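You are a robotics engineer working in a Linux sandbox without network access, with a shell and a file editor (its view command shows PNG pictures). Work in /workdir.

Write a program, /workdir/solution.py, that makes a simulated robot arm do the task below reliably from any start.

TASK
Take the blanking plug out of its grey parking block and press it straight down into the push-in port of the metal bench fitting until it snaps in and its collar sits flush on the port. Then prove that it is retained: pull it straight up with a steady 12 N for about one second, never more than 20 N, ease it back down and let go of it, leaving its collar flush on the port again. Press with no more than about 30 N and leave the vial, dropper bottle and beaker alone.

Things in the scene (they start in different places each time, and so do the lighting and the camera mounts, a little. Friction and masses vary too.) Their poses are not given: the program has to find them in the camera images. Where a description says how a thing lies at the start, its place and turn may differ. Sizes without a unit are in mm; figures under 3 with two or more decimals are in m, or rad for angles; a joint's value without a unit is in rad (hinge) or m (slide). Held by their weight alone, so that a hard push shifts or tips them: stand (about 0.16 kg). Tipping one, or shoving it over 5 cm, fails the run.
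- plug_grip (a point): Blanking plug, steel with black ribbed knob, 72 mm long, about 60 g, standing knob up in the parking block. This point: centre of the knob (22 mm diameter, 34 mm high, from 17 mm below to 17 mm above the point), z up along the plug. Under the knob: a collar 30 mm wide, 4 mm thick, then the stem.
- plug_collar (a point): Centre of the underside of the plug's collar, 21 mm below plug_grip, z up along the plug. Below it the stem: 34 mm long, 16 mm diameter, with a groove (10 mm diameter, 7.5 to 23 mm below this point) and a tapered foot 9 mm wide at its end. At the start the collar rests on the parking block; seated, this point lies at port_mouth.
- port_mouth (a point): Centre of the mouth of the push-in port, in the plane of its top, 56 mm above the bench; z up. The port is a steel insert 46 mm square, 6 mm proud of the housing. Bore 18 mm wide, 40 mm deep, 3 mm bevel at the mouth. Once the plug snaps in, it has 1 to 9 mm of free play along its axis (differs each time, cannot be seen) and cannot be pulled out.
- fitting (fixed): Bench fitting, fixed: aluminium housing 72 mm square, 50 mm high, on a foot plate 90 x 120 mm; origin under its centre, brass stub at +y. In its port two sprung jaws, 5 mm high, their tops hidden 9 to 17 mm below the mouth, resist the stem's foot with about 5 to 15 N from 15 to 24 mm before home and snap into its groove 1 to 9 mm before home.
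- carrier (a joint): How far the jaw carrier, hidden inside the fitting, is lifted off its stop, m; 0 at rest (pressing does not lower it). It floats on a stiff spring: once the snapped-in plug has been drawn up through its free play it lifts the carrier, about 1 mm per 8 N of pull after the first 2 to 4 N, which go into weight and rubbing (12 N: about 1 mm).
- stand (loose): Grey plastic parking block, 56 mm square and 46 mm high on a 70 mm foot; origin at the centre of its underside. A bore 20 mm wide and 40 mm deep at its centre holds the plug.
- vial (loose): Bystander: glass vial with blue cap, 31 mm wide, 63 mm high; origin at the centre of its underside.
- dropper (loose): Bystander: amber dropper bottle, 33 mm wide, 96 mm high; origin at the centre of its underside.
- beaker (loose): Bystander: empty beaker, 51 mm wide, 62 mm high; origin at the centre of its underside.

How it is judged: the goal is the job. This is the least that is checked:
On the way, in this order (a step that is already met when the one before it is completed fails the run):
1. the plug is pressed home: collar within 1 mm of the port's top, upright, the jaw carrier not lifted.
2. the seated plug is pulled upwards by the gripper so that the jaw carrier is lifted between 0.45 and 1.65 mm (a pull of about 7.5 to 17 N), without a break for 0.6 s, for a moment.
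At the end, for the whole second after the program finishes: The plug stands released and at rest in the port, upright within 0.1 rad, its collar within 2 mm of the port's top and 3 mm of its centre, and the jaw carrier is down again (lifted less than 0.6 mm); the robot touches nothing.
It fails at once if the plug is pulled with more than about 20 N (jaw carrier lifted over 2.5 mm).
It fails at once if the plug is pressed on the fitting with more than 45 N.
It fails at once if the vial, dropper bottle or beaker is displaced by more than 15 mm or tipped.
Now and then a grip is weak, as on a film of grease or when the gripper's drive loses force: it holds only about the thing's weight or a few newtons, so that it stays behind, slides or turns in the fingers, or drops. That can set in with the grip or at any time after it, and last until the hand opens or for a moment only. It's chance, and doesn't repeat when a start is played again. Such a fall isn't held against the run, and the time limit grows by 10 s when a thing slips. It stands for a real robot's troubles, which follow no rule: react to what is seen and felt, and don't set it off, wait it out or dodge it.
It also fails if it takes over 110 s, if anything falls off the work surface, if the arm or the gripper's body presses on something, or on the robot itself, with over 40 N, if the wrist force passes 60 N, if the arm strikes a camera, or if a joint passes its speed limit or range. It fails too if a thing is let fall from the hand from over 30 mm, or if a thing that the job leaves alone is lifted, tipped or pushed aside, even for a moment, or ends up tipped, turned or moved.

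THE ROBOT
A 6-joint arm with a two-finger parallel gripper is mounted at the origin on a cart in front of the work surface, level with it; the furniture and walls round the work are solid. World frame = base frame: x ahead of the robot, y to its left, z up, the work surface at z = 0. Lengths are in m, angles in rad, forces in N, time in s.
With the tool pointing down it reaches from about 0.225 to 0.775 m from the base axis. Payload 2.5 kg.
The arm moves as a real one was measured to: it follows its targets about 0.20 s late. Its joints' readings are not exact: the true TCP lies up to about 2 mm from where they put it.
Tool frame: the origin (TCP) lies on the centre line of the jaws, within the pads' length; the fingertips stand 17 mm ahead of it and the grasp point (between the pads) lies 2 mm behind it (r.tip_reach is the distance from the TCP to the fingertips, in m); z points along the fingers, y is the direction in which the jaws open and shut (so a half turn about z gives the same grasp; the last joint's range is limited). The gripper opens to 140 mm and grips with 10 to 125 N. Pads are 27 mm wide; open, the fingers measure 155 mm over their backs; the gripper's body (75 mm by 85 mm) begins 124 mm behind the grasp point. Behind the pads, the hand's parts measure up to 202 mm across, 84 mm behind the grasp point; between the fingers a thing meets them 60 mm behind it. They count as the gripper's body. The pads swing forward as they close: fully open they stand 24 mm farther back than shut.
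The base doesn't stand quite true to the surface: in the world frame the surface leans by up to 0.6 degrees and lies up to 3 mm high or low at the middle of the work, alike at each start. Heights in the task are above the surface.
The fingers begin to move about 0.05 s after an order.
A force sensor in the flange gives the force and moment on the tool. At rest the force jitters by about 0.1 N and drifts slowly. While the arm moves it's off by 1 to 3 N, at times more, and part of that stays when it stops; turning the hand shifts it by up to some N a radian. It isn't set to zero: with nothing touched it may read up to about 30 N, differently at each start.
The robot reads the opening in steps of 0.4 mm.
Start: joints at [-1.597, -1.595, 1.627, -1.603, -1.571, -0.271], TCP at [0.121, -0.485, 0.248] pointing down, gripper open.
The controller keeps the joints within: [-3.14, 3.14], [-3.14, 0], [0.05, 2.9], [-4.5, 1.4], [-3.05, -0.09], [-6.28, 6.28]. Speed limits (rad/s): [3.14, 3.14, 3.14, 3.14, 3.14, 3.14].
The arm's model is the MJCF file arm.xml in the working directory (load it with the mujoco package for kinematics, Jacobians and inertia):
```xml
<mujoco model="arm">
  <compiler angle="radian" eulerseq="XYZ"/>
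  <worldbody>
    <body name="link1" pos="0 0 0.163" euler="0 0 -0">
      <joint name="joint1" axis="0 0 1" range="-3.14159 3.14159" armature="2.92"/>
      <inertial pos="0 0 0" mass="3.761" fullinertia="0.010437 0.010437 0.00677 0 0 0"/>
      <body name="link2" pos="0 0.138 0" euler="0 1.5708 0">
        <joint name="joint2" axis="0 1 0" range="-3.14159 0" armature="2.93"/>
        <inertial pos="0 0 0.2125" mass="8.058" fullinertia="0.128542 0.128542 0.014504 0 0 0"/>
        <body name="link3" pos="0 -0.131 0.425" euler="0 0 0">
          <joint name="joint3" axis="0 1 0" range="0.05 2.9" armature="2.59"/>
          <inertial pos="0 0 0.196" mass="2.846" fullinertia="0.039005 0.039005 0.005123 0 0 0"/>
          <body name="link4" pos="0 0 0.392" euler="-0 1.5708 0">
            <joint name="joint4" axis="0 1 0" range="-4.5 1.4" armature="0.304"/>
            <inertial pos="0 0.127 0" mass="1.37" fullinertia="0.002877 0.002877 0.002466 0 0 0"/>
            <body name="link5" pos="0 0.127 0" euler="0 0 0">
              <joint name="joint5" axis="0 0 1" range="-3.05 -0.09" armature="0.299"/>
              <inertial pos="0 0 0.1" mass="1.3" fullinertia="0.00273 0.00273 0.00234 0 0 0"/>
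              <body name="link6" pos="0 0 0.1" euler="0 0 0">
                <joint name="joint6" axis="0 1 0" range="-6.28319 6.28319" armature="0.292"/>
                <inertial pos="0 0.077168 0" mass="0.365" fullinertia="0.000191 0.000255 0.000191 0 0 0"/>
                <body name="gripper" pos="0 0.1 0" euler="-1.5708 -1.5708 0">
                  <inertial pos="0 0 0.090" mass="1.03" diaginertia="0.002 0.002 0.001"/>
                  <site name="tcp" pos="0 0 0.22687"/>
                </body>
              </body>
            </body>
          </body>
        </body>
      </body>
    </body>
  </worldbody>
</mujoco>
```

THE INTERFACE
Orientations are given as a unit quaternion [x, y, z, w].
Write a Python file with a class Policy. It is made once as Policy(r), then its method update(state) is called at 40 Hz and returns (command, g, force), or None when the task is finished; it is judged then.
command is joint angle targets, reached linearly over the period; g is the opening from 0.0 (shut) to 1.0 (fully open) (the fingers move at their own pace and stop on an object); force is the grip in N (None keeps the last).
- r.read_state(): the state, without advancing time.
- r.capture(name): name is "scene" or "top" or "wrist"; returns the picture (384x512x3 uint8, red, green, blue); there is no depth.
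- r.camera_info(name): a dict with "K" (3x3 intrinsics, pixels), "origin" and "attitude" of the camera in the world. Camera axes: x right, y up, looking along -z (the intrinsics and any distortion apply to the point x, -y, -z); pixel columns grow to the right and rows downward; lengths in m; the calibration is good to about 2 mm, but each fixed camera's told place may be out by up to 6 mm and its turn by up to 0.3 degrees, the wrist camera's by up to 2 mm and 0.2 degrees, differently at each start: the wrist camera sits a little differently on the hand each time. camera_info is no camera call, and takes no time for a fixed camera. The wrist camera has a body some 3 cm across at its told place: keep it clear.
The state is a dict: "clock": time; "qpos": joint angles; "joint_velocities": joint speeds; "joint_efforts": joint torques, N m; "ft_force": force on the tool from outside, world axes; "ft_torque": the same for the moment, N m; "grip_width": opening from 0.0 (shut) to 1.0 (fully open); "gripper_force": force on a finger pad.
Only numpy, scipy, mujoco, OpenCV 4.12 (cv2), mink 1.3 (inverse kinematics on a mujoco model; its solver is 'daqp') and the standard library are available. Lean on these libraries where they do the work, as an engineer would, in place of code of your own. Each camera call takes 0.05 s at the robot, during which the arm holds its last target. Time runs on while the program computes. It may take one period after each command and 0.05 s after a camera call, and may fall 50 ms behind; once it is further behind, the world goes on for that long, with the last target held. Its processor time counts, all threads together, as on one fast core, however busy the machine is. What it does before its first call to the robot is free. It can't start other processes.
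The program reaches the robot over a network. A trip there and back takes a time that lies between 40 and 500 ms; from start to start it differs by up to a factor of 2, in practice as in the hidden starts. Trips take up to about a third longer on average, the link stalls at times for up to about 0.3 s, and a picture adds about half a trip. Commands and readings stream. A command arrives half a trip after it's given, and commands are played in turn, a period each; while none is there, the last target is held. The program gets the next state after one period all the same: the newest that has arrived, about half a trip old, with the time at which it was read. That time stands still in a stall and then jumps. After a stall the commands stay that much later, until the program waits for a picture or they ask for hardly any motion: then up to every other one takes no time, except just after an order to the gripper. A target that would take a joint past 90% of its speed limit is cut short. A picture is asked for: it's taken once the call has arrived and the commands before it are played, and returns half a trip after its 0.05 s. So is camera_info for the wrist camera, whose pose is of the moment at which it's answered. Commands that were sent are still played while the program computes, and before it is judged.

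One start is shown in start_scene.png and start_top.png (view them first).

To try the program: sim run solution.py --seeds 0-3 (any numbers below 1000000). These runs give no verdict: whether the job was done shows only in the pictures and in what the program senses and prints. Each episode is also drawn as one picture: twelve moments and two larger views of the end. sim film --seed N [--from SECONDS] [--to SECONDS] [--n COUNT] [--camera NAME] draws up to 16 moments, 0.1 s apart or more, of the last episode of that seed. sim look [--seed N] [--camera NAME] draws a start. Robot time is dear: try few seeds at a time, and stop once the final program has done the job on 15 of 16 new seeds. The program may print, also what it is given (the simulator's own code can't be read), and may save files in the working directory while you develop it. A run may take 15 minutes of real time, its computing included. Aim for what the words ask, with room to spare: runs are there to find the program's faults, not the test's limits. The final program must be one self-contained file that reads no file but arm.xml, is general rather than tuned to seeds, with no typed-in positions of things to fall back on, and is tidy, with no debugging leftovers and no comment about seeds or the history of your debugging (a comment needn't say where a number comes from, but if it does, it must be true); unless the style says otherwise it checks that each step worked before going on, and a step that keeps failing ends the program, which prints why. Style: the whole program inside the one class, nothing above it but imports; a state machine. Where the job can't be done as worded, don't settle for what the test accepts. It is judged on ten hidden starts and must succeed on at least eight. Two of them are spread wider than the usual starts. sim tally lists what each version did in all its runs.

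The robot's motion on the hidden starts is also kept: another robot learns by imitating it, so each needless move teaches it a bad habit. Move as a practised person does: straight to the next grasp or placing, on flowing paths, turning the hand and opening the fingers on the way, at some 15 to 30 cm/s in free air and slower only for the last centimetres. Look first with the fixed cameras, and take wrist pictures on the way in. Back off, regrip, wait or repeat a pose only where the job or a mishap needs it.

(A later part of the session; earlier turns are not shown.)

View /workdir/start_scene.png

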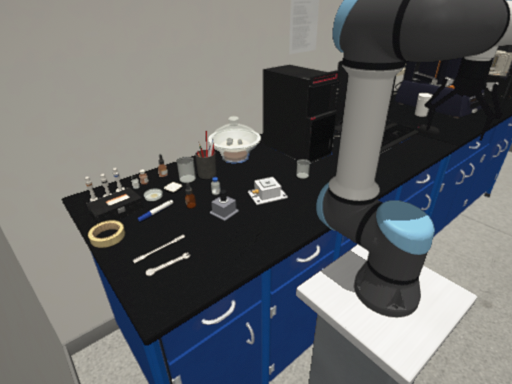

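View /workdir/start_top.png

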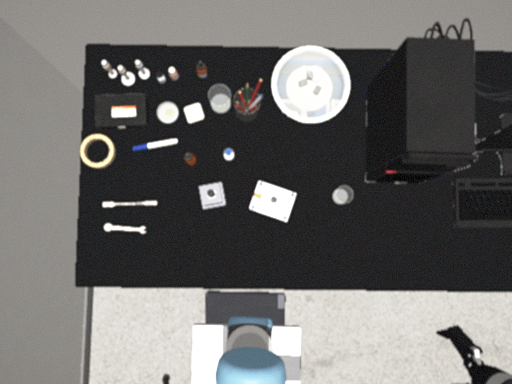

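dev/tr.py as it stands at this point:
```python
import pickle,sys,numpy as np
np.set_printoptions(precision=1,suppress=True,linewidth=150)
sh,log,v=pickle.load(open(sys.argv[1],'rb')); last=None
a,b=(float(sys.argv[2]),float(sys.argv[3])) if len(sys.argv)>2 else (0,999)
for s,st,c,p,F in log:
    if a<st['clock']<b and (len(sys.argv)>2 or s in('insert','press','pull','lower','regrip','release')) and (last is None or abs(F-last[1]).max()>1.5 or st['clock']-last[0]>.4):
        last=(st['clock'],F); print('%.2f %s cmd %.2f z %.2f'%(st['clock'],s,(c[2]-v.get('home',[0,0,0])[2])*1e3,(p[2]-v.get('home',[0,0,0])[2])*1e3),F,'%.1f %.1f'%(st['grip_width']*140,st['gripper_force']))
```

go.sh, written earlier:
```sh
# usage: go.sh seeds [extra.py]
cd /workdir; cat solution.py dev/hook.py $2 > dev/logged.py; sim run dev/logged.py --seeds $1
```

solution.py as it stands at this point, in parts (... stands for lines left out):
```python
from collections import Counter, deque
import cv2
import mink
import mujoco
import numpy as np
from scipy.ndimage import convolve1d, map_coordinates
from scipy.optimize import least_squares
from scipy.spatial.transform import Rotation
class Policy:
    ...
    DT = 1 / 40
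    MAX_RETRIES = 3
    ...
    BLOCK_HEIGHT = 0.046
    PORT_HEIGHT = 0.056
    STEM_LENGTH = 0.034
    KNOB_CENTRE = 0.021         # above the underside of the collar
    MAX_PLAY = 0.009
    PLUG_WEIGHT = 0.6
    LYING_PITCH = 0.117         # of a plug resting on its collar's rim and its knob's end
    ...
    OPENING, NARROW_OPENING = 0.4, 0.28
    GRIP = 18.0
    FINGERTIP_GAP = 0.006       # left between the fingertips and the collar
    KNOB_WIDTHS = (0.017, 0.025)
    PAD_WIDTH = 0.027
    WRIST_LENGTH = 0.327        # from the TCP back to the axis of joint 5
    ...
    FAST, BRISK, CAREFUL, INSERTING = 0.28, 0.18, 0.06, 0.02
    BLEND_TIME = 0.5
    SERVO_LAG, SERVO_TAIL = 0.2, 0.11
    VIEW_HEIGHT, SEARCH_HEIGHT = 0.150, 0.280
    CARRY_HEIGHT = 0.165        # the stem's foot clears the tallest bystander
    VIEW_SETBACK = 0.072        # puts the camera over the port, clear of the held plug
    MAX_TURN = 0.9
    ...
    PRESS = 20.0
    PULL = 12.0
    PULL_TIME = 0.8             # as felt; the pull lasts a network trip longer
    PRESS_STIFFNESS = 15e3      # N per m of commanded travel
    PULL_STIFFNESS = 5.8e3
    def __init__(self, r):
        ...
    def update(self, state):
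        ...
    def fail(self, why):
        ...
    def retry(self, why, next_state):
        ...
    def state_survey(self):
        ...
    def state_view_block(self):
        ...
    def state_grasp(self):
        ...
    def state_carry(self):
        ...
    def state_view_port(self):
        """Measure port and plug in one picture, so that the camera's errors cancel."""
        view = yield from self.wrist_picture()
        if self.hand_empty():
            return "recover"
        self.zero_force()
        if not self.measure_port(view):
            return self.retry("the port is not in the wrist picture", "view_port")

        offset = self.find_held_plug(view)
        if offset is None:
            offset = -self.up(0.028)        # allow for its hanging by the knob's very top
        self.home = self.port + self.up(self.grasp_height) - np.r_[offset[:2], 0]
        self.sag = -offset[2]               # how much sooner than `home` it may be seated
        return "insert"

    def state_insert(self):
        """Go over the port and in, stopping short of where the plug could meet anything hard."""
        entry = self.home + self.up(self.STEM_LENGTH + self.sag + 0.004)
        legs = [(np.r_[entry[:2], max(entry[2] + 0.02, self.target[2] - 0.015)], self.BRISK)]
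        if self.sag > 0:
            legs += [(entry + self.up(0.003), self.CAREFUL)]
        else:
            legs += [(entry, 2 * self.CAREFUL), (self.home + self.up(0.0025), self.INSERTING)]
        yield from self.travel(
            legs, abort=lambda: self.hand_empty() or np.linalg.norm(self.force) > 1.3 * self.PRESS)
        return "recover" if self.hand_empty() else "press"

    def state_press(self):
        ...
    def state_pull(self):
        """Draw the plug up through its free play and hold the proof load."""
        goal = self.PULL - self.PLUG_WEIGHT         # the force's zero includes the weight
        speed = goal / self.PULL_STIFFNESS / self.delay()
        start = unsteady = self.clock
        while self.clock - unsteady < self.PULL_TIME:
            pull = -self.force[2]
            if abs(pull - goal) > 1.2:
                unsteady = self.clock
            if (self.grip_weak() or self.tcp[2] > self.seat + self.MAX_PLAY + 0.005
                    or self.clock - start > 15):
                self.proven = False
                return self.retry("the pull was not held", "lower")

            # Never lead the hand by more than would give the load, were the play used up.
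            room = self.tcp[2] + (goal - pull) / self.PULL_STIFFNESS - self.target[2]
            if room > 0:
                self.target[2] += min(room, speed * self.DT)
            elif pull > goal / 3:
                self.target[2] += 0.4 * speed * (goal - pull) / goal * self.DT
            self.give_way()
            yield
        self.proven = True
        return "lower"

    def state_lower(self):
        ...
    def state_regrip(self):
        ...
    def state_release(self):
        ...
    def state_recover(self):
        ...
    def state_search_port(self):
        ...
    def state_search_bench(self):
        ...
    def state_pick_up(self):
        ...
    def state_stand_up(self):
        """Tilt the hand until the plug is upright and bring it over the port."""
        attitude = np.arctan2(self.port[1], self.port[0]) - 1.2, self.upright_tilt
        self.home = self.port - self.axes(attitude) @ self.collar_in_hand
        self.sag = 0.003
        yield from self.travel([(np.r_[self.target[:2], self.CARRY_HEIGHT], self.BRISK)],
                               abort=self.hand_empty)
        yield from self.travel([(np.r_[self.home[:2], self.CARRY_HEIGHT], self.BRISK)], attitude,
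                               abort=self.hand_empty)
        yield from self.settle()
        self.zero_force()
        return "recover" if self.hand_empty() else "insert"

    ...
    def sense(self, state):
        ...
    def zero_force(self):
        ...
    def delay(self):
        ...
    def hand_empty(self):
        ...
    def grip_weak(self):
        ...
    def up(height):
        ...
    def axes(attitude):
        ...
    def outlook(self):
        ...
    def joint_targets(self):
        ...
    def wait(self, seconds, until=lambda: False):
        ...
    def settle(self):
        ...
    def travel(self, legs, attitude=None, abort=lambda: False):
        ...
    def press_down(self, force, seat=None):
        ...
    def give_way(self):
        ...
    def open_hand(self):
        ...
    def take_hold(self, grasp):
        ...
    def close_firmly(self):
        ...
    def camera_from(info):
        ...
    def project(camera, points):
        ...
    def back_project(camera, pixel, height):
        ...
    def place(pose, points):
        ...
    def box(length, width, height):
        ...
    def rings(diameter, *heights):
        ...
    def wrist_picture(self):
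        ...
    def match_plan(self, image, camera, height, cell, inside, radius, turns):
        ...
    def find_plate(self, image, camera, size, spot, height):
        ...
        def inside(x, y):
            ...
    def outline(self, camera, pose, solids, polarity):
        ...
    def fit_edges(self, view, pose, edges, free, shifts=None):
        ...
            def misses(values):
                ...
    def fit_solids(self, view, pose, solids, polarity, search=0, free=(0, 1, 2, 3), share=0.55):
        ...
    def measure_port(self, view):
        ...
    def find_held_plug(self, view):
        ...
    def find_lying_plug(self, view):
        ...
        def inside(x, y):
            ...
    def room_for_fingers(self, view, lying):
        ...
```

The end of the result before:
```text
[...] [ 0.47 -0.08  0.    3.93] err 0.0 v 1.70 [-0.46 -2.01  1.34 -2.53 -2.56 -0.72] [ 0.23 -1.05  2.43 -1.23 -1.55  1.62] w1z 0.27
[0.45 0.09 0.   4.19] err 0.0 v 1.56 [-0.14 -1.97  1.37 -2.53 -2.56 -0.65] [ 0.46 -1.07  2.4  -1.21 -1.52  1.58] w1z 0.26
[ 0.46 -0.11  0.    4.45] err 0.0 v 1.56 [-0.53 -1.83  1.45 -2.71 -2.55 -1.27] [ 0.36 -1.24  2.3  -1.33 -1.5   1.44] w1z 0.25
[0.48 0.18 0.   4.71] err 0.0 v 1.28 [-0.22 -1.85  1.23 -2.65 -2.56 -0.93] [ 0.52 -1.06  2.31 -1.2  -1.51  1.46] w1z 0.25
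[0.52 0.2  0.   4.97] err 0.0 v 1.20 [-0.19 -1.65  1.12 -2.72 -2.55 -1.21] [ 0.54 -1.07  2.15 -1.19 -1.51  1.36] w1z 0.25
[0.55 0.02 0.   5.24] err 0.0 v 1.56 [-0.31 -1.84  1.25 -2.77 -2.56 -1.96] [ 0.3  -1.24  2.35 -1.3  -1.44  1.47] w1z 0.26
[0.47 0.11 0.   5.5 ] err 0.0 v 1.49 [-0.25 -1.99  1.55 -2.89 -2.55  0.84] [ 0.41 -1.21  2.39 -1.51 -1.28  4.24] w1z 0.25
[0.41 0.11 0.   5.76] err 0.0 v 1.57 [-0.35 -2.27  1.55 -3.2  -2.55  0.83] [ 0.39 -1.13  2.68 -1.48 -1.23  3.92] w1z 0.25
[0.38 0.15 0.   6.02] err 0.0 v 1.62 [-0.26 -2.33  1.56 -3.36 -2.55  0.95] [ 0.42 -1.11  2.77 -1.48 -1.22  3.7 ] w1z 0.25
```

```bash
cd /workdir; cat > dev/x_fault.py <<'E'
_Q=Policy
class Policy(_Q):
    # FAULTS: list of (condition, opening, ticks)
    def update(s,st):
        out=super().update(st)
        if out is None: return out
        s.cnt=getattr(s,'cnt',Counter())
        for i,(c,g,n) in enumerate(FAULTS):
            if s.cnt[i]<n and (s.cnt[i] or c(s)):
                s.cnt[i]+=1; return out[0],g,out[2]
        return out
MID=(lambda s:s.state=='carry' and np.linalg.norm(s.target[:2]-s.block[:2])>0.05,0.2,6)
STAY=(lambda s:s.state=='carry',0.2,16)
PULLW=(lambda s:s.state=='pull' and s.force[2]<-6,0.165,14)
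PORT=(lambda s:s.state=='insert' and s.target[2]<s.home[2]+.026,0.2,200)
SLIDE=(lambda s:s.state=='carry' and s.target[2]>.15,0.165,2)
E
t(){ (cat dev/x_fault.py; echo "FAULTS=[$2]") > dev/x.py; bash dev/go.sh $1 dev/x.py; }
t 8,10 MID; t 11 STAY,PULLW
```

```text
seed 8: ran (65.53 s, 0.09 s of it while the program computed)
  peaks (forces smoothed over 0.04 s; joint_speed as a share of its limit): {'wrist_N': 16.99, 'joint_speed': 0.4}
  printed:
    0.0 None>survey w139.9 p0 
    0.7 survey>view_block w139.9 p0 
    4.6 view_block>grasp w56.0 p0  0.98 1.00
    7.0 grasp>carry w20.8 p20 
    recover: the plug left the hand; going on with 'search_port'.
    8.7 carry>search_port w0.0 p0 
    9.8 search_port>search_bench w56.0 p0  0.96 0.94 0.19
    12.2 search_bench>pick_up w139.9 p0  0.96
    18.2 pick_up>stand_up w20.0 p21 
    23.8 stand_up>insert w20.0 p20 
    24.7 insert>press w20.0 p20 Fz -0.1..1.1 side 1.1 dz 61.46 Fnow [-0.2 -0.3 -0.3]
    50.2 press>pull w20.0 p21 Fz -0.6..16.9 side 6.2 dz -0.08 Fnow [-3.5  4.6 17.1]
    57.7 pull>lower w20.0 p20 Fz -10.9..17.6 side 5.8 dz 6.33 Fnow [  2.8   0.5 -10.9]
    62.6 lower>release w20.0 p20 Fz -11.1..8.0 side 2.9 dz 0.29 Fnow [-0.7  1.2  8.1]
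    The plug is seated and has held the proof load.
    63.9 release>done w39.3 p0 Fz -0.1..9.6 side 2.2 dz 14.12 Fnow [-0.3 -0.8 -0.4]
    data/r_218688179.pkl trip 0.32
seed 10: ran (73.92 s, 0.09 s of it while the program computed)
  peaks (forces smoothed over 0.04 s; joint_speed as a share of its limit): {'wrist_N': 16.96, 'joint_speed': 0.3}
  printed:
    0.0 None>survey w139.9 p0 
    1.1 survey>view_block w139.9 p0 
    5.2 view_block>grasp w56.0 p0  0.94 0.95
    7.9 grasp>carry w20.8 p20 
    recover: the plug left the hand; going on with 'search_port'.
    9.7 carry>search_port w0.0 p0 
    11.2 search_port>search_bench w56.0 p0  0.96 1.00 0.34
    14.0 search_bench>pick_up w139.9 p0  1.00
    19.1 pick_up>stand_up w20.4 p21 
    23.3 stand_up>insert w20.4 p20 
    24.3 insert>press w20.4 p20 Fz 0.0..1.5 side 1.0 dz 70.52 Fnow [0.3 0.2 1.3]
    57.0 press>pull w20.4 p19 Fz 0.4..17.0 side 5.9 dz -2.40 Fnow [-2.9 -1.9 17. ]
    66.0 pull>lower w20.4 p18 Fz -10.6..18.2 side 5.7 dz 2.63 Fnow [  1.6  -2.3 -10.5]
    70.8 lower>release w20.4 p19 Fz -10.7..7.9 side 3.0 dz -2.03 Fnow [-0.8  0.5  8.1]
    The plug is seated and has held the proof load.
    72.1 release>done w39.3 p0 Fz 0.7..9.8 side 1.4 dz -1.21 Fnow [-0.1  0.4  0.4]
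    data/r_218708747.pkl trip 0.50
seed 8 drawn, picture: /workdir/pics/film_16_8.png
seed 10 drawn, picture: /workdir/pics/film_16_10.png
2 run
seed 11: ran (49.64 s)
  peaks (forces smoothed over 0.04 s; joint_speed as a share of its limit): {'wrist_N': 21.92, 'joint_speed': 0.23}
  printed:
    0.0 None>survey w139.9 p0 
    0.7 survey>view_block w139.9 p0 
    4.7 view_block>grasp w56.0 p0  0.99 0.92
    7.1 grasp>carry w20.8 p19 
    8.7 carry>view_port w21.1 p9 
    9.2 view_port>insert w21.1 p9  0.94 0.81 1.00 held [-0.    0.8  12.51]
    10.9 insert>press w21.1 p9 Fz -0.8..0.3 side 1.3 dz 68.93 Fnow [-0.2 -0.4 -0.4]
    34.9 press>pull w20.8 p23 Fz -2.0..16.8 side 3.0 dz -0.11 Fnow [-3.   0.1 17.1]
    pull: the pull was not held; going on with 'lower'.
    37.0 pull>lower w22.6 p0 Fz -9.7..20.3 side 4.1 dz 2.92 Fnow [ 1.7  0.1 -6.8]
    37.8 lower>regrip w20.8 p19 Fz -6.8..7.7 side 1.7 dz 3.73 Fnow [-1.8  0.5  8.6]
    39.3 regrip>press w20.8 p19 Fz -0.3..16.6 side 5.0 dz 0.36 Fnow [-1.1  0.8  4.2]
    40.3 press>pull w20.8 p20 Fz -2.0..16.8 side 5.5 dz 0.11 Fnow [-5.5  1.7 17.2]
    44.0 pull>lower w20.8 p18 Fz -11.2..21.3 side 7.1 dz 3.41 Fnow [  2.9   0.3 -11. ]
    46.8 lower>release w20.8 p19 Fz -11.4..8.0 side 3.1 dz 0.24 Fnow [-1.8  0.1  8.2]
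    The plug is seated and has held the proof load.
    48.0 release>done w39.3 p0 Fz -0.7..11.7 side 2.8 dz 13.54 Fnow [ 0.   0.1 -0.6]
    data/r_218979415.pkl trip 0.29
seed 11 drawn, picture: /workdir/pics/film_17_11.png
1 run
```

View /workdir/pics/film_16_10.png

```bash
cd /workdir; python dev/tr.py data/r_218708747.pkl 24 70 | awk 'NR%2==0'; python dev/tr.py data/r_218979415.pkl 6.5 11;  python dev/tr.py data/r_218979415.pkl 11 42 | awk 'NR%2==0'; python -c "
import pickle,cv2
sh=pickle.load(open('data/r_218979415.pkl','rb'))[0]
cv2.imwrite('z.png',cv2.resize(sh[2][1][120:300,200:350,::-1],None,fx=5,fy=5,interpolation=cv2.INTER_CUBIC))"
```

View /workdir/z.png

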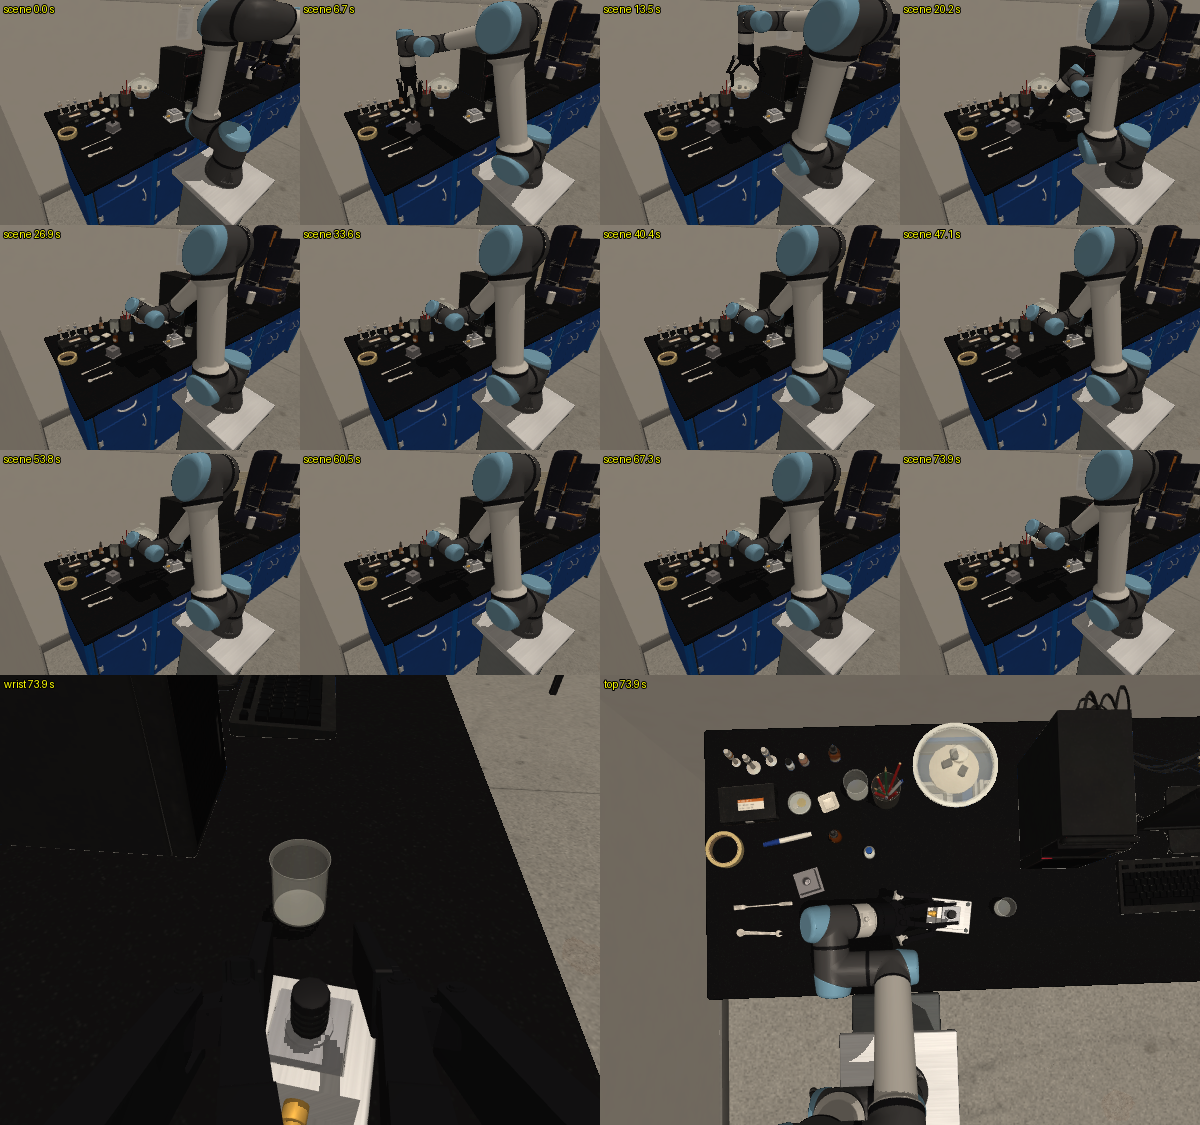

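```text
24.43 press cmd 44.00 z 61.31 [-0.1  0.6  1.2] 20.4 20.5
25.26 press cmd 43.05 z 43.93 [-0.2  0.5  1. ] 20.4 20.5
26.08 press cmd 41.52 z 42.75 [-0.1  0.9  0.8] 20.4 20.5
26.92 press cmd 40.12 z 41.26 [0.1 0.6 0.7] 20.4 20.5
27.73 press cmd 38.55 z 39.73 [-0.   0.6  0.9] 20.4 20.5
28.55 press cmd 37.03 z 38.18 [0.2 0.9 1.1] 20.4 20.5
29.43 press cmd 35.36 z 36.49 [-0.1  0.6  0.9] 20.4 20.5
30.26 press cmd 33.69 z 34.94 [-0.3  0.3  0.8] 20.4 20.5
31.08 press cmd 32.22 z 33.34 [-0.2  0.9  1.4] 20.4 20.5
31.93 press cmd 30.50 z 31.82 [-0.1  1.   1. ] 20.4 20.5
32.80 press cmd 28.99 z 30.21 [-0.5  0.1  1.4] 20.4 20.4
33.62 press cmd 27.44 z 28.76 [-1.3 -0.9  2.6] 20.4 20.3
34.43 press cmd 26.15 z 27.48 [-1.4 -2.3  3.8] 20.4 20.1
35.27 press cmd 25.08 z 26.41 [-1.3 -2.8  4.4] 20.4 19.2
35.98 press cmd 24.17 z 25.37 [-0.4 -2.5  3. ] 20.4 18.8
36.42 press cmd 23.32 z 24.59 [-0.2 -2.9  2.3] 20.4 18.8
37.26 press cmd 21.92 z 23.22 [-0.6 -3.   2.5] 20.4 18.8
38.08 press cmd 20.57 z 21.90 [-1.  -2.8  1.9] 20.4 18.8
38.91 press cmd 19.20 z 20.53 [-0.6 -3.   1.4] 20.4 18.8
39.75 press cmd 17.80 z 19.13 [-0.9 -2.8  1.3] 20.4 18.8
40.58 press cmd 16.34 z 17.67 [-0.3 -2.9  1.3] 20.4 18.8
41.41 press cmd 15.02 z 16.35 [-0.6 -3.   1.3] 20.4 18.8
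42.26 press cmd 13.58 z 14.90 [-0.3 -2.9  1.4] 20.4 18.8
42.96 press cmd 12.68 z 14.01 [-0.7 -2.4  4.5] 20.4 18.9
43.81 press cmd 11.67 z 13.06 [ 0.1 -2.5  5. ] 20.4 19.0
44.64 press cmd 10.45 z 12.14 [-0.2 -2.3  5.6] 20.4 19.0
45.48 press cmd 8.88 z 10.80 [-0.3 -1.9  5.7] 20.4 19.0
45.83 press cmd 8.11 z 10.04 [-0.4 -1.6  4. ] 20.4 18.8
45.88 press cmd 8.11 z 9.52 [-0.3 -2.1  0.6] 20.4 18.8
46.52 press cmd 7.11 z 8.44 [-0.1 -2.8  2.2] 20.4 18.9
47.36 press cmd 5.85 z 7.16 [-0.1 -2.1  2.1] 20.4 18.8
48.19 press cmd 4.66 z 5.85 [-0.5 -2.2  2.4] 20.4 18.9
48.67 press cmd 4.11 z 5.53 [-1.1 -1.6  5.7] 20.4 19.0
49.28 press cmd 3.46 z 5.17 [-2.  -1.9  9. ] 20.4 19.1
49.50 press cmd 3.17 z 4.40 [-0.1 -3.8  3.1] 20.4 18.7
49.73 press cmd 2.78 z 4.11 [ 0.  -5.   2.7] 20.4 18.7
50.62 press cmd 1.79 z 3.10 [ 0.3 -4.4  2.8] 20.4 18.7
51.46 press cmd 0.74 z 2.06 [ 0.2 -4.7  3.1] 20.4 18.7
52.11 press cmd -0.11 z 0.89 [ 0.8 -5.3  1.2] 20.4 18.5
52.93 press cmd -1.43 z -0.11 [ 0.9 -4.6  2.3] 20.4 18.6
53.77 press cmd -2.66 z -1.34 [ 0.4 -3.9  2.2] 20.4 18.7
54.25 press cmd -3.02 z -1.67 [-0.7 -3.8  5.3] 20.4 18.8
54.73 press cmd -3.47 z -1.89 [-1.8 -3.4  8.5] 20.4 18.9
55.30 press cmd -3.88 z -2.08 [-2.5 -3.2 11.7] 20.4 19.0
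56.08 press cmd -4.28 z -2.28 [-3.  -2.6 14.7] 20.4 19.1
56.92 press cmd -4.54 z -2.40 [-2.9 -1.9 16.9] 20.4 19.3
57.75 pull cmd -2.44 z -2.34 [-2.1 -1.9 16.1] 20.4 19.2
57.95 pull cmd -1.88 z -2.17 [-0.6 -2.5 12.6] 20.4 19.1
58.17 pull cmd -1.25 z -1.98 [ 0.9 -2.9  9.1] 20.4 19.0
58.38 pull cmd -0.61 z -1.78 [ 1.1 -2.9  5.8] 20.4 18.9
58.59 pull cmd -0.05 z -1.60 [ 1.4 -2.8  2.6] 20.4 18.8
59.11 pull cmd 1.30 z -0.54 [ 1.  -2.8  0.3] 20.4 18.7
59.73 pull cmd 2.72 z 0.98 [ 1.6 -2.9 -1.7] 20.4 18.7
60.08 pull cmd 2.80 z 1.57 [ 2.3 -4.3 -4.8] 20.4 18.5
60.62 pull cmd 3.03 z 1.97 [ 3.  -4.7 -7.7] 20.4 18.5
61.48 pull cmd 3.28 z 2.17 [ 3.  -4.2 -8.8] 20.4 18.4
62.41 pull cmd 3.49 z 2.32 [ 2.3 -3.6 -9.4] 20.4 18.5
63.23 pull cmd 3.65 z 2.41 [  2.3  -3.4 -10. ] 20.4 18.5
64.08 pull cmd 3.76 z 2.49 [  2.   -2.7 -10.1] 20.4 18.4
64.88 pull cmd 3.87 z 2.55 [  1.9  -2.6 -10.2] 20.4 18.4
65.70 pull cmd 3.95 z 2.61 [  1.6  -2.6 -10.6] 20.4 18.4
66.51 lower cmd 2.88 z 2.64 [  1.8  -2.3 -10.6] 20.4 18.4
67.05 lower cmd 1.88 z 2.17 [ 1.2 -1.4 -7.4] 20.4 18.5
67.47 lower cmd 1.07 z 1.66 [ 0.4 -0.5 -4.2] 20.4 18.6
68.00 lower cmd 0.07 z 1.04 [-0.1  0.3 -1. ] 20.4 18.8
68.61 lower cmd -1.07 z 0.04 [-0.2  0.8  0.9] 20.4 18.9
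69.43 lower cmd -2.40 z -1.49 [-0.3  0.4  1.1] 20.4 18.9
69.87 lower cmd -2.65 z -1.84 [-0.6  0.1  4.4] 20.4 19.0
6.53 grasp cmd -10.60 z -6.86 [-4.6  3.3 -4.2] 56.0 0.0
6.93 grasp cmd -10.60 z -10.52 [-4.7  2.9 -0.9] 21.1 8.2
7.01 grasp cmd -10.60 z -10.40 [-4.1  3.3 -2.7] 20.8 19.1
7.43 carry cmd 16.62 z -10.48 [-4.4  3.1 -3.4] 27.1 0.0
7.83 carry cmd 78.88 z 2.74 [-3.2  3.1 -4.3] 24.1 0.0
7.92 carry cmd 82.82 z 14.91 [-4.8  2.8 -4.7] 20.4 19.7
8.16 carry cmd 83.29 z 51.85 [-2.8  3.2 -4.6] 21.1 9.8
8.57 carry cmd 83.29 z 82.68 [-3.8  2.8 -4.5] 21.1 9.1
8.98 view_port cmd 83.29 z 83.70 [-5.   1.9 -4.1] 21.1 9.1
9.17 insert cmd 83.29 z 83.21 [0. 0. 0.] 21.1 9.1
9.72 insert cmd 83.29 z 83.21 [0.2 0.1 0.1] 21.1 9.1
10.13 insert cmd 77.20 z 83.24 [ 0.1  0.4 -0.2] 21.1 9.1
10.55 insert cmd 56.69 z 79.67 [ 0.2  0.9 -0.6] 21.1 9.1
10.96 press cmd 53.51 z 65.75 [ 0.2 -0.7 -0.5] 21.1 9.1
11.42 press cmd 53.10 z 53.77 [ 0.2 -0.1 -0.3] 21.1 9.1
12.23 press cmd 50.94 z 52.27 [ 0.4 -0.   0.1] 21.1 9.1
13.06 press cmd 48.93 z 50.17 [ 0.2  0.1 -0.4] 21.1 9.1
13.88 press cmd 46.92 z 48.20 [-0.   0.3 -0.9] 21.1 9.1
14.72 press cmd 44.71 z 46.02 [-0.   0.2  0.5] 21.1 9.1
15.57 press cmd 42.54 z 43.80 [-0.1  0.3  0.2] 21.1 9.1
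16.39 press cmd 40.38 z 41.72 [0.5 0.1 0.1] 21.1 9.1
17.21 press cmd 38.30 z 39.62 [ 0.1 -0.3 -0.3] 21.1 9.2
18.05 press cmd 36.20 z 37.51 [ 0.6 -0.3 -0.5] 21.1 9.2
18.91 press cmd 34.23 z 35.37 [ 0.3  0.2 -0.3] 21.1 9.2
19.75 press cmd 32.13 z 33.43 [ 0.5 -0.1 -0.2] 21.1 9.1
20.57 press cmd 30.07 z 31.40 [ 0.3 -0.  -0.4] 21.1 9.1
21.38 press cmd 27.93 z 29.26 [0.1 0.2 0.1] 21.1 9.1
22.20 press cmd 25.99 z 27.32 [-0.   0.2  1.8] 21.1 9.2
23.01 press cmd 24.15 z 25.48 [0.4 0.1 1.8] 21.1 9.1
23.83 press cmd 22.29 z 23.54 [-0.   0.2  1. ] 21.1 9.1
24.66 press cmd 20.32 z 21.64 [-0.4  0.   1.6] 21.1 9.1
25.51 press cmd 18.27 z 19.61 [ 0.  -0.7  1. ] 21.1 9.1
26.32 press cmd 16.40 z 17.71 [-0.3 -0.5  2. ] 21.5 9.1
27.15 press cmd 14.48 z 15.81 [ 0.  -0.2  1.2] 21.5 9.1
27.98 press cmd 12.73 z 14.06 [-0.1 -0.   3.3] 20.8 21.6
28.85 press cmd 11.10 z 12.36 [-0.6  0.3  4.3] 20.8 21.6
29.38 press cmd 10.10 z 11.49 [-0.8 -0.1  6.2] 20.8 21.8
29.73 press cmd 9.36 z 11.02 [-0.6 -0.1  6.1] 20.8 21.3
29.80 press cmd 9.22 z 10.43 [0.1 0.5 1. ] 20.8 21.4
30.65 press cmd 7.09 z 8.42 [0.2 0.6 1.2] 20.8 21.4
31.47 press cmd 5.06 z 6.39 [0.2 0.6 0.9] 20.8 21.4
32.29 press cmd 3.12 z 4.39 [0.5 0.3 0.8] 20.8 21.4
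33.11 press cmd 1.26 z 2.53 [0.2 0.3 1.1] 20.8 21.4
33.70 press cmd -0.31 z 1.01 [ 0.6  0.3 -0.1] 20.8 21.3
34.08 press cmd -1.09 z 0.24 [-0.4  0.2  3.3] 20.8 21.6
34.23 press cmd -1.25 z 0.14 [-0.8 -0.2  6.6] 20.8 21.9
34.41 press cmd -1.45 z 0.05 [-1.4  0.  10.3] 20.8 22.2
34.67 press cmd -1.66 z -0.04 [-2.1 -0.1 14. ] 20.8 22.5
34.92 pull cmd -1.56 z -0.08 [-3.1  0.3 17.4] 20.8 22.8
35.44 pull cmd 0.54 z -0.06 [-2.7  0.3 17. ] 20.8 22.7
35.53 pull cmd 0.94 z -0.00 [-0.9  0.1 13.1] 20.8 22.3
35.64 pull cmd 1.34 z 0.07 [0.  0.6 8.8] 20.8 22.0
35.75 pull cmd 1.74 z 0.15 [0.3 0.6 5.2] 20.8 21.7
35.88 pull cmd 2.34 z 0.28 [0.5 0.4 2. ] 20.8 21.4
36.32 pull cmd 3.50 z 1.77 [ 0.4  0.5 -1.4] 20.8 21.2
36.52 pull cmd 3.58 z 2.18 [ 1.4  0.6 -4.5] 20.8 21.0
36.74 pull cmd 3.74 z 2.70 [ 2.2  0.4 -7.8] 20.8 20.7
37.03 lower cmd 3.76 z 2.92 [ 1.7  0.1 -6.8] 22.6 0.0
37.06 lower cmd 3.62 z 3.18 [-0.1 -0.2 -0.4] 23.0 0.0
37.61 lower cmd 2.50 z 3.83 [-0.8  0.4  3.7] 20.8 18.3
37.74 lower cmd 2.36 z 3.76 [-1.5  0.4  7.1] 20.8 18.6
37.86 regrip cmd 2.30 z 3.69 [-2.9  0.9 10.9] 20.8 18.8
38.02 regrip cmd 2.30 z 3.65 [-4.2  1.  14.5] 20.8 19.1
38.19 regrip cmd 2.30 z 3.57 [-3.2  0.9 11.7] 23.0 0.0
38.23 regrip cmd 2.30 z 3.00 [-0.4  0.1  0.3] 30.8 0.0
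39.07 regrip cmd -0.00 z 0.86 [-0.3 -0.1  0.5] 39.3 0.0
39.27 regrip cmd -0.00 z 0.33 [-0.9  0.8  5. ] 20.8 18.6
39.89 press cmd -1.15 z 0.30 [-1.5  0.8  6.7] 20.8 18.8
40.05 press cmd -1.34 z 0.20 [-2.7  1.2 10.6] 20.8 19.2
40.16 press cmd -1.43 z 0.16 [-4.   1.3 13.9] 20.8 19.4
40.36 pull cmd -1.30 z 0.12 [-5.4  1.7 17.4] 20.8 19.7
40.64 pull cmd -0.11 z 0.04 [-6.8  2.3 21.1] 20.8 20.0
40.91 pull cmd 0.89 z 0.16 [-4.   1.5 15.6] 20.8 19.5
41.00 pull cmd 1.29 z 0.21 [-1.8  1.2 11. ] 20.8 19.1
41.11 pull cmd 1.69 z 0.29 [-0.4  1.   7.2] 20.8 18.8
41.23 pull cmd 2.19 z 0.39 [0.4 0.2 2.1] 20.8 18.4
41.68 pull cmd 3.62 z 1.77 [-0.1  0.2 -0.5] 20.8 18.3
41.92 pull cmd 3.78 z 2.33 [ 0.8  0.4 -3.6] 20.8 18.0
```

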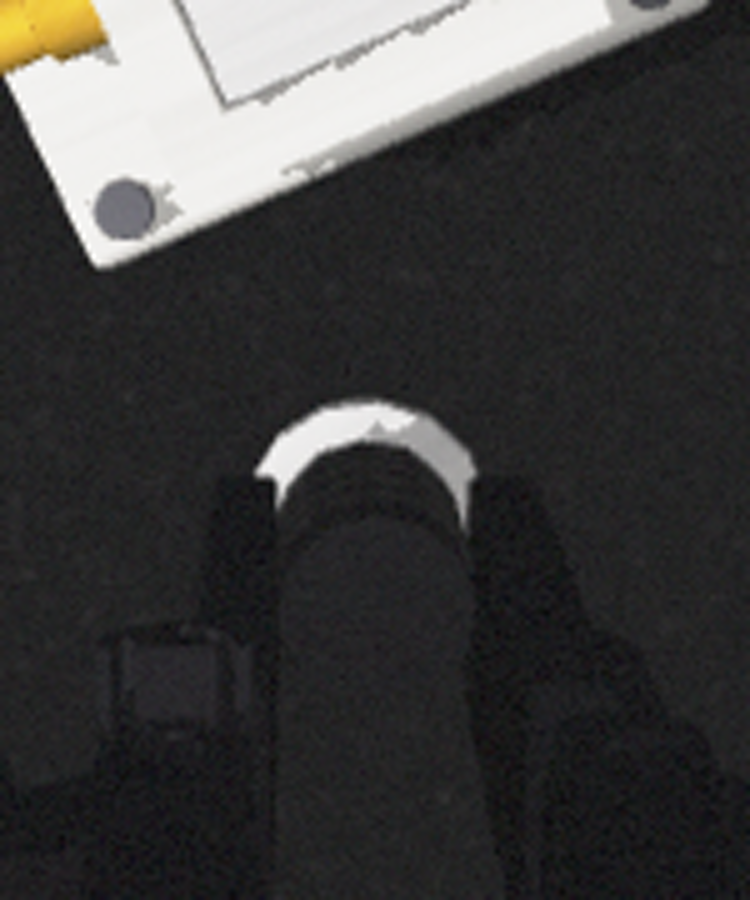

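```bash
cd /workdir; python - <<'E'
s=open('solution.py').read()
def rep(a,b,n=1):
    global s
    assert s.count(a)==n,(a,s.count(a))
    s=s.replace(a,b)
rep('''        if offset is None:
''','''        self.aim_seen = offset is not None
        if offset is None:
''')
rep('''        if self.sag > 0:
            legs += [(entry + self.up(0.003), self.CAREFUL)]
        else:
            legs += [(entry, 2 * self.CAREFUL), (self.home + self.up(0.0025), self.INSERTING)]
''','''        if self.aim_seen:
            short = self.home + self.up(0.0025 + 1.4 * self.sag)
            legs += [(entry, 2 * self.CAREFUL), (np.minimum(short, entry), self.INSERTING)]
        else:
            legs += [(entry, self.CAREFUL)]
''')
rep("        self.sag = 0.003\n","        self.sag, self.aim_seen = 0.0, False\n")
rep("0.4 * speed * (goal","0.5 * speed * (goal")
rep("start > 15","start > 20")
open('solution.py','w').write(s)
E
cat >> dev/x_fault.py <<'E'
STAY=(lambda s:s.state=='carry',0.2,28)
LATE=(lambda s:s.state=='insert' and s.target[2]<s.home[2]+.024,0.17,5)
def inport(s):
    if getattr(s,'once',0): return (yield from _Q.state_insert(s))
    s.once=1
    yield from s.travel([(np.r_[s.home[:2],.15],.15),(s.home+[0,0,.04],.1),(s.home+[0,0,.03],.03)]); yield from s.wait(.3)
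    yield from s.open_hand(); return 'recover'
E
t(){ (cat dev/x_fault.py; echo "FAULTS=[$2]"; echo "$3") > dev/x.py; bash dev/go.sh $1 dev/x.py; }
t 12 STAY,LATE; python dev/tr.py $(ls -t data/r_* | head -1) | head -60;  t 14 "" "Policy.state_insert=inport"
```

```text
seed 12: ran (29.38 s)
  peaks (forces smoothed over 0.04 s; joint_speed as a share of its limit): {'wrist_N': 24.13, 'joint_speed': 0.26}
  printed:
    0.0 None>survey w139.9 p0 
    0.6 survey>view_block w139.9 p0 
    4.7 view_block>grasp w56.0 p0  0.95 0.97
    6.9 grasp>carry w20.8 p20 
    recover: the plug left the hand; going on with 'view_block'.
    8.2 carry>view_block w0.0 p0 
    9.6 view_block>grasp w56.0 p0  0.97 0.89
    11.8 grasp>carry w20.8 p20 
    13.7 carry>view_port w20.8 p19 
    14.2 view_port>insert w20.8 p19  0.96 1.00 0.93 held [ 0.55 -0.34 -0.  ]
    17.6 insert>press w20.4 p20 Fz -1.1..6.5 side 1.5 dz 7.60 Fnow [-0.1 -0.3 -0.2]
    17.9 press>pull w20.4 p22 Fz -0.3..15.6 side 2.9 dz 4.42 Fnow [-3.5  0.1 18.3]
    22.3 pull>lower w20.4 p19 Fz -11.3..24.0 side 4.7 dz 12.53 Fnow [  2.3  -0.5 -11. ]
    26.6 lower>release w20.4 p21 Fz -11.3..7.9 side 2.5 dz 4.68 Fnow [-1.  -0.1  8.1]
    The plug is seated and has held the proof load.
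    27.8 release>done w39.3 p0 Fz -1.1..10.2 side 1.7 dz 22.20 Fnow [-0.8  0.2 -0.5]
    data/r_219167678.pkl trip 0.28
seed 12 drawn, picture: /workdir/pics/film_18_12.png
1 run
14.22 insert cmd 82.09 z 82.04 [0. 0. 0.] 20.8 19.4
14.68 insert cmd 82.09 z 82.03 [-0.1 -0.1 -0.4] 20.8 19.4
15.08 insert cmd 75.14 z 82.05 [-0.3 -0.  -0.3] 20.8 19.4
15.50 insert cmd 45.62 z 76.96 [-0.4  1.5 -0.7] 20.8 19.4
15.54 insert cmd 40.03 z 75.72 [-0.5 -0.1 -0.3] 20.8 19.4
15.94 insert cmd 29.99 z 50.15 [-0.3 -0.9 -0.5] 20.8 19.4
16.35 insert cmd 21.99 z 32.12 [ 0.2 -0.4 -0. ] 20.8 19.4
16.76 insert cmd 13.99 z 24.04 [-0.1 -0.6  1.9] 20.4 20.1
16.81 insert cmd 12.99 z 23.18 [ 0.1 -0.4  3.8] 20.4 20.2
16.95 insert cmd 9.99 z 20.54 [-0.  -0.3  6.5] 20.4 20.6
16.99 insert cmd 8.99 z 19.76 [-0.1 -0.2  3.4] 20.4 20.0
17.02 insert cmd 8.49 z 19.06 [-0.2 -0.2  0.7] 20.4 20.0
17.43 insert cmd 2.61 z 10.46 [-0.5 -0.1  0. ] 20.4 19.9
17.74 press cmd 2.50 z 4.76 [-0.3 -1.3  3.3] 20.4 20.4
17.74 press cmd 2.50 z 4.76 [-0.5 -1.5  5.4] 20.4 20.4
17.77 press cmd 2.50 z 4.65 [-0.9 -1.3  7.4] 20.4 20.7
17.79 press cmd 2.50 z 4.56 [-1.4 -1.   9.4] 20.4 20.9
17.82 press cmd 2.50 z 4.48 [-2.1 -0.5 12.7] 20.4 21.2
17.85 press cmd 2.50 z 4.45 [-2.9 -0.1 15.6] 20.4 21.4
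17.89 pull cmd 2.60 z 4.42 [-3.5  0.1 18.3] 20.4 21.5
17.93 pull cmd 2.70 z 4.38 [-3.8  0.3 20.2] 20.8 21.6
17.98 pull cmd 2.91 z 4.36 [-4.2  0.8 22.4] 20.8 21.7
18.23 pull cmd 3.92 z 4.35 [-4.6  0.9 24. ] 20.8 21.8
18.32 pull cmd 4.43 z 4.38 [-4.   0.8 22.2] 20.8 21.6
18.43 pull cmd 4.74 z 4.45 [-2.7  0.  19.3] 20.4 21.3
18.46 pull cmd 4.84 z 4.46 [-2.1 -0.2 17.7] 20.4 21.2
18.51 pull cmd 5.04 z 4.52 [-1.1 -0.2 14.9] 20.4 21.0
18.55 pull cmd 5.25 z 4.54 [-0.7 -0.4 13. ] 20.4 20.9
18.62 pull cmd 5.55 z 4.61 [ 0.1 -0.7 10.8] 20.4 20.7
18.68 pull cmd 5.75 z 4.71 [ 0.6 -0.7  9.2] 20.4 20.5
18.73 pull cmd 5.96 z 4.75 [ 0.8 -0.7  7.5] 20.4 20.5
18.81 pull cmd 6.26 z 4.84 [ 0.8 -0.4  5.4] 20.4 20.3
18.87 pull cmd 6.57 z 4.89 [ 0.5 -0.3  3.8] 20.4 20.2
18.95 pull cmd 6.87 z 4.98 [ 0.4 -0.5  1.6] 20.4 20.0
19.02 pull cmd 7.08 z 5.08 [ 0.3 -0.4  0.1] 20.4 19.9
19.44 pull cmd 8.64 z 6.71 [ 0.1  0.1 -0.2] 20.4 19.9
19.88 pull cmd 10.03 z 8.28 [ 0.1  0.1 -0.7] 20.4 19.9
20.28 pull cmd 11.61 z 9.72 [ 0.4  0.3 -0.4] 20.4 19.9
20.71 pull cmd 12.84 z 11.23 [ 0.3  0.5 -2.2] 20.4 19.7
20.77 pull cmd 12.84 z 11.38 [ 0.7  0.3 -3.7] 20.4 19.7
20.88 pull cmd 12.96 z 11.64 [ 0.8 -0.  -5.3] 20.4 19.5
21.00 pull cmd 13.07 z 11.93 [ 1.6 -0.1 -7. ] 20.4 19.4
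21.16 pull cmd 13.16 z 12.14 [ 1.6 -0.2 -8.7] 20.4 19.3
21.55 pull cmd 13.29 z 12.40 [  2.2  -0.5 -10.3] 20.4 19.2
21.98 pull cmd 13.35 z 12.52 [  2.4  -0.4 -10.9] 20.4 19.1
22.41 lower cmd 13.09 z 12.54 [  2.3  -0.3 -11.3] 20.4 19.1
22.82 lower cmd 11.98 z 12.46 [  2.2  -0.5 -10.8] 20.4 19.2
22.98 lower cmd 11.57 z 12.20 [ 1.8 -0.4 -9.2] 20.4 19.3
23.12 lower cmd 11.16 z 11.94 [ 1.2 -0.5 -7.4] 20.4 19.4
23.25 lower cmd 10.74 z 11.68 [ 0.8 -0.5 -5.7] 20.4 19.5
23.41 lower cmd 10.40 z 11.42 [ 0.3 -0.7 -4.1] 20.4 19.7
23.58 lower cmd 9.91 z 11.07 [-0.  -0.6 -2.5] 20.4 19.8
23.76 lower cmd 9.43 z 10.75 [ 0.1 -0.2 -1. ] 20.4 19.9
24.17 lower cmd 8.31 z 9.64 [ 0.2  0.  -1. ] 20.4 19.9
24.58 lower cmd 7.24 z 8.52 [ 0.4 -0.2 -0.6] 20.4 19.9
25.00 lower cmd 6.08 z 7.38 [ 0.2  0.3 -0.4] 20.4 19.9
25.46 lower cmd 4.98 z 6.18 [-0.2 -0.4 -0.8] 20.4 19.9
25.88 lower cmd 4.31 z 5.04 [-0.5  0.2 -0.2] 20.4 19.9
26.03 lower cmd 4.19 z 4.89 [-0.7  0.2  1.9] 20.4 20.2
26.11 lower cmd 4.13 z 4.86 [-0.8  0.3  3.6] 20.4 20.2
seed 14: ran (65.1 s, 0.1 s of it while the program computed)
  peaks (forces smoothed over 0.04 s; joint_speed as a share of its limit): {'wrist_N': 16.45, 'joint_speed': 0.33}
  printed:
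    0.0 None>survey w139.9 p0 
    0.7 survey>view_block w139.9 p0 
    4.9 view_block>grasp w56.0 p0  0.97 0.87
    7.3 grasp>carry w20.8 p19 
    9.7 carry>view_port w20.8 p19 
    10.2 view_port>insert w20.8 p19  0.93 1.00 0.88 held [0.39 0.22 0.  ]
    13.1 insert>recover w26.7 p0 Fz -0.1..1.0 side 1.3 dz 30.00 Fnow [-0.5  0.6  0.9]
    recover: the plug left the hand; going on with 'search_port'.
    13.8 recover>search_port w39.3 p0 
    15.1 search_port>search_bench w56.0 p0  0.94 1.00 0.28
    17.0 search_bench>pick_up w139.9 p0  0.89
    21.4 pick_up>stand_up w20.4 p21 
    25.2 stand_up>insert w20.4 p21 
    26.3 insert>press w20.4 p21 Fz -0.1..1.9 side 1.3 dz 57.30 Fnow [ 0.  -1.2  1.1]
    49.9 press>pull w20.4 p21 Fz -0.9..16.8 side 5.7 dz -2.34 Fnow [-1.5  0.  17.1]
    57.0 pull>lower w20.4 p20 Fz -10.8..17.9 side 3.8 dz 6.95 Fnow [  2.1  -1.8 -10.7]
    62.2 lower>release w20.4 p21 Fz -10.9..7.9 side 2.9 dz -1.82 Fnow [-1.2 -0.5  8. ]
    The plug is seated and has held the proof load.
    63.5 release>done w39.3 p0 Fz 0.2..9.7 side 1.6 dz 11.39 Fnow [-0.4 -1.1  0.2]
    data/r_219394080.pkl trip 0.31
seed 14 drawn, picture: /workdir/pics/film_19_14.png
1 run
```

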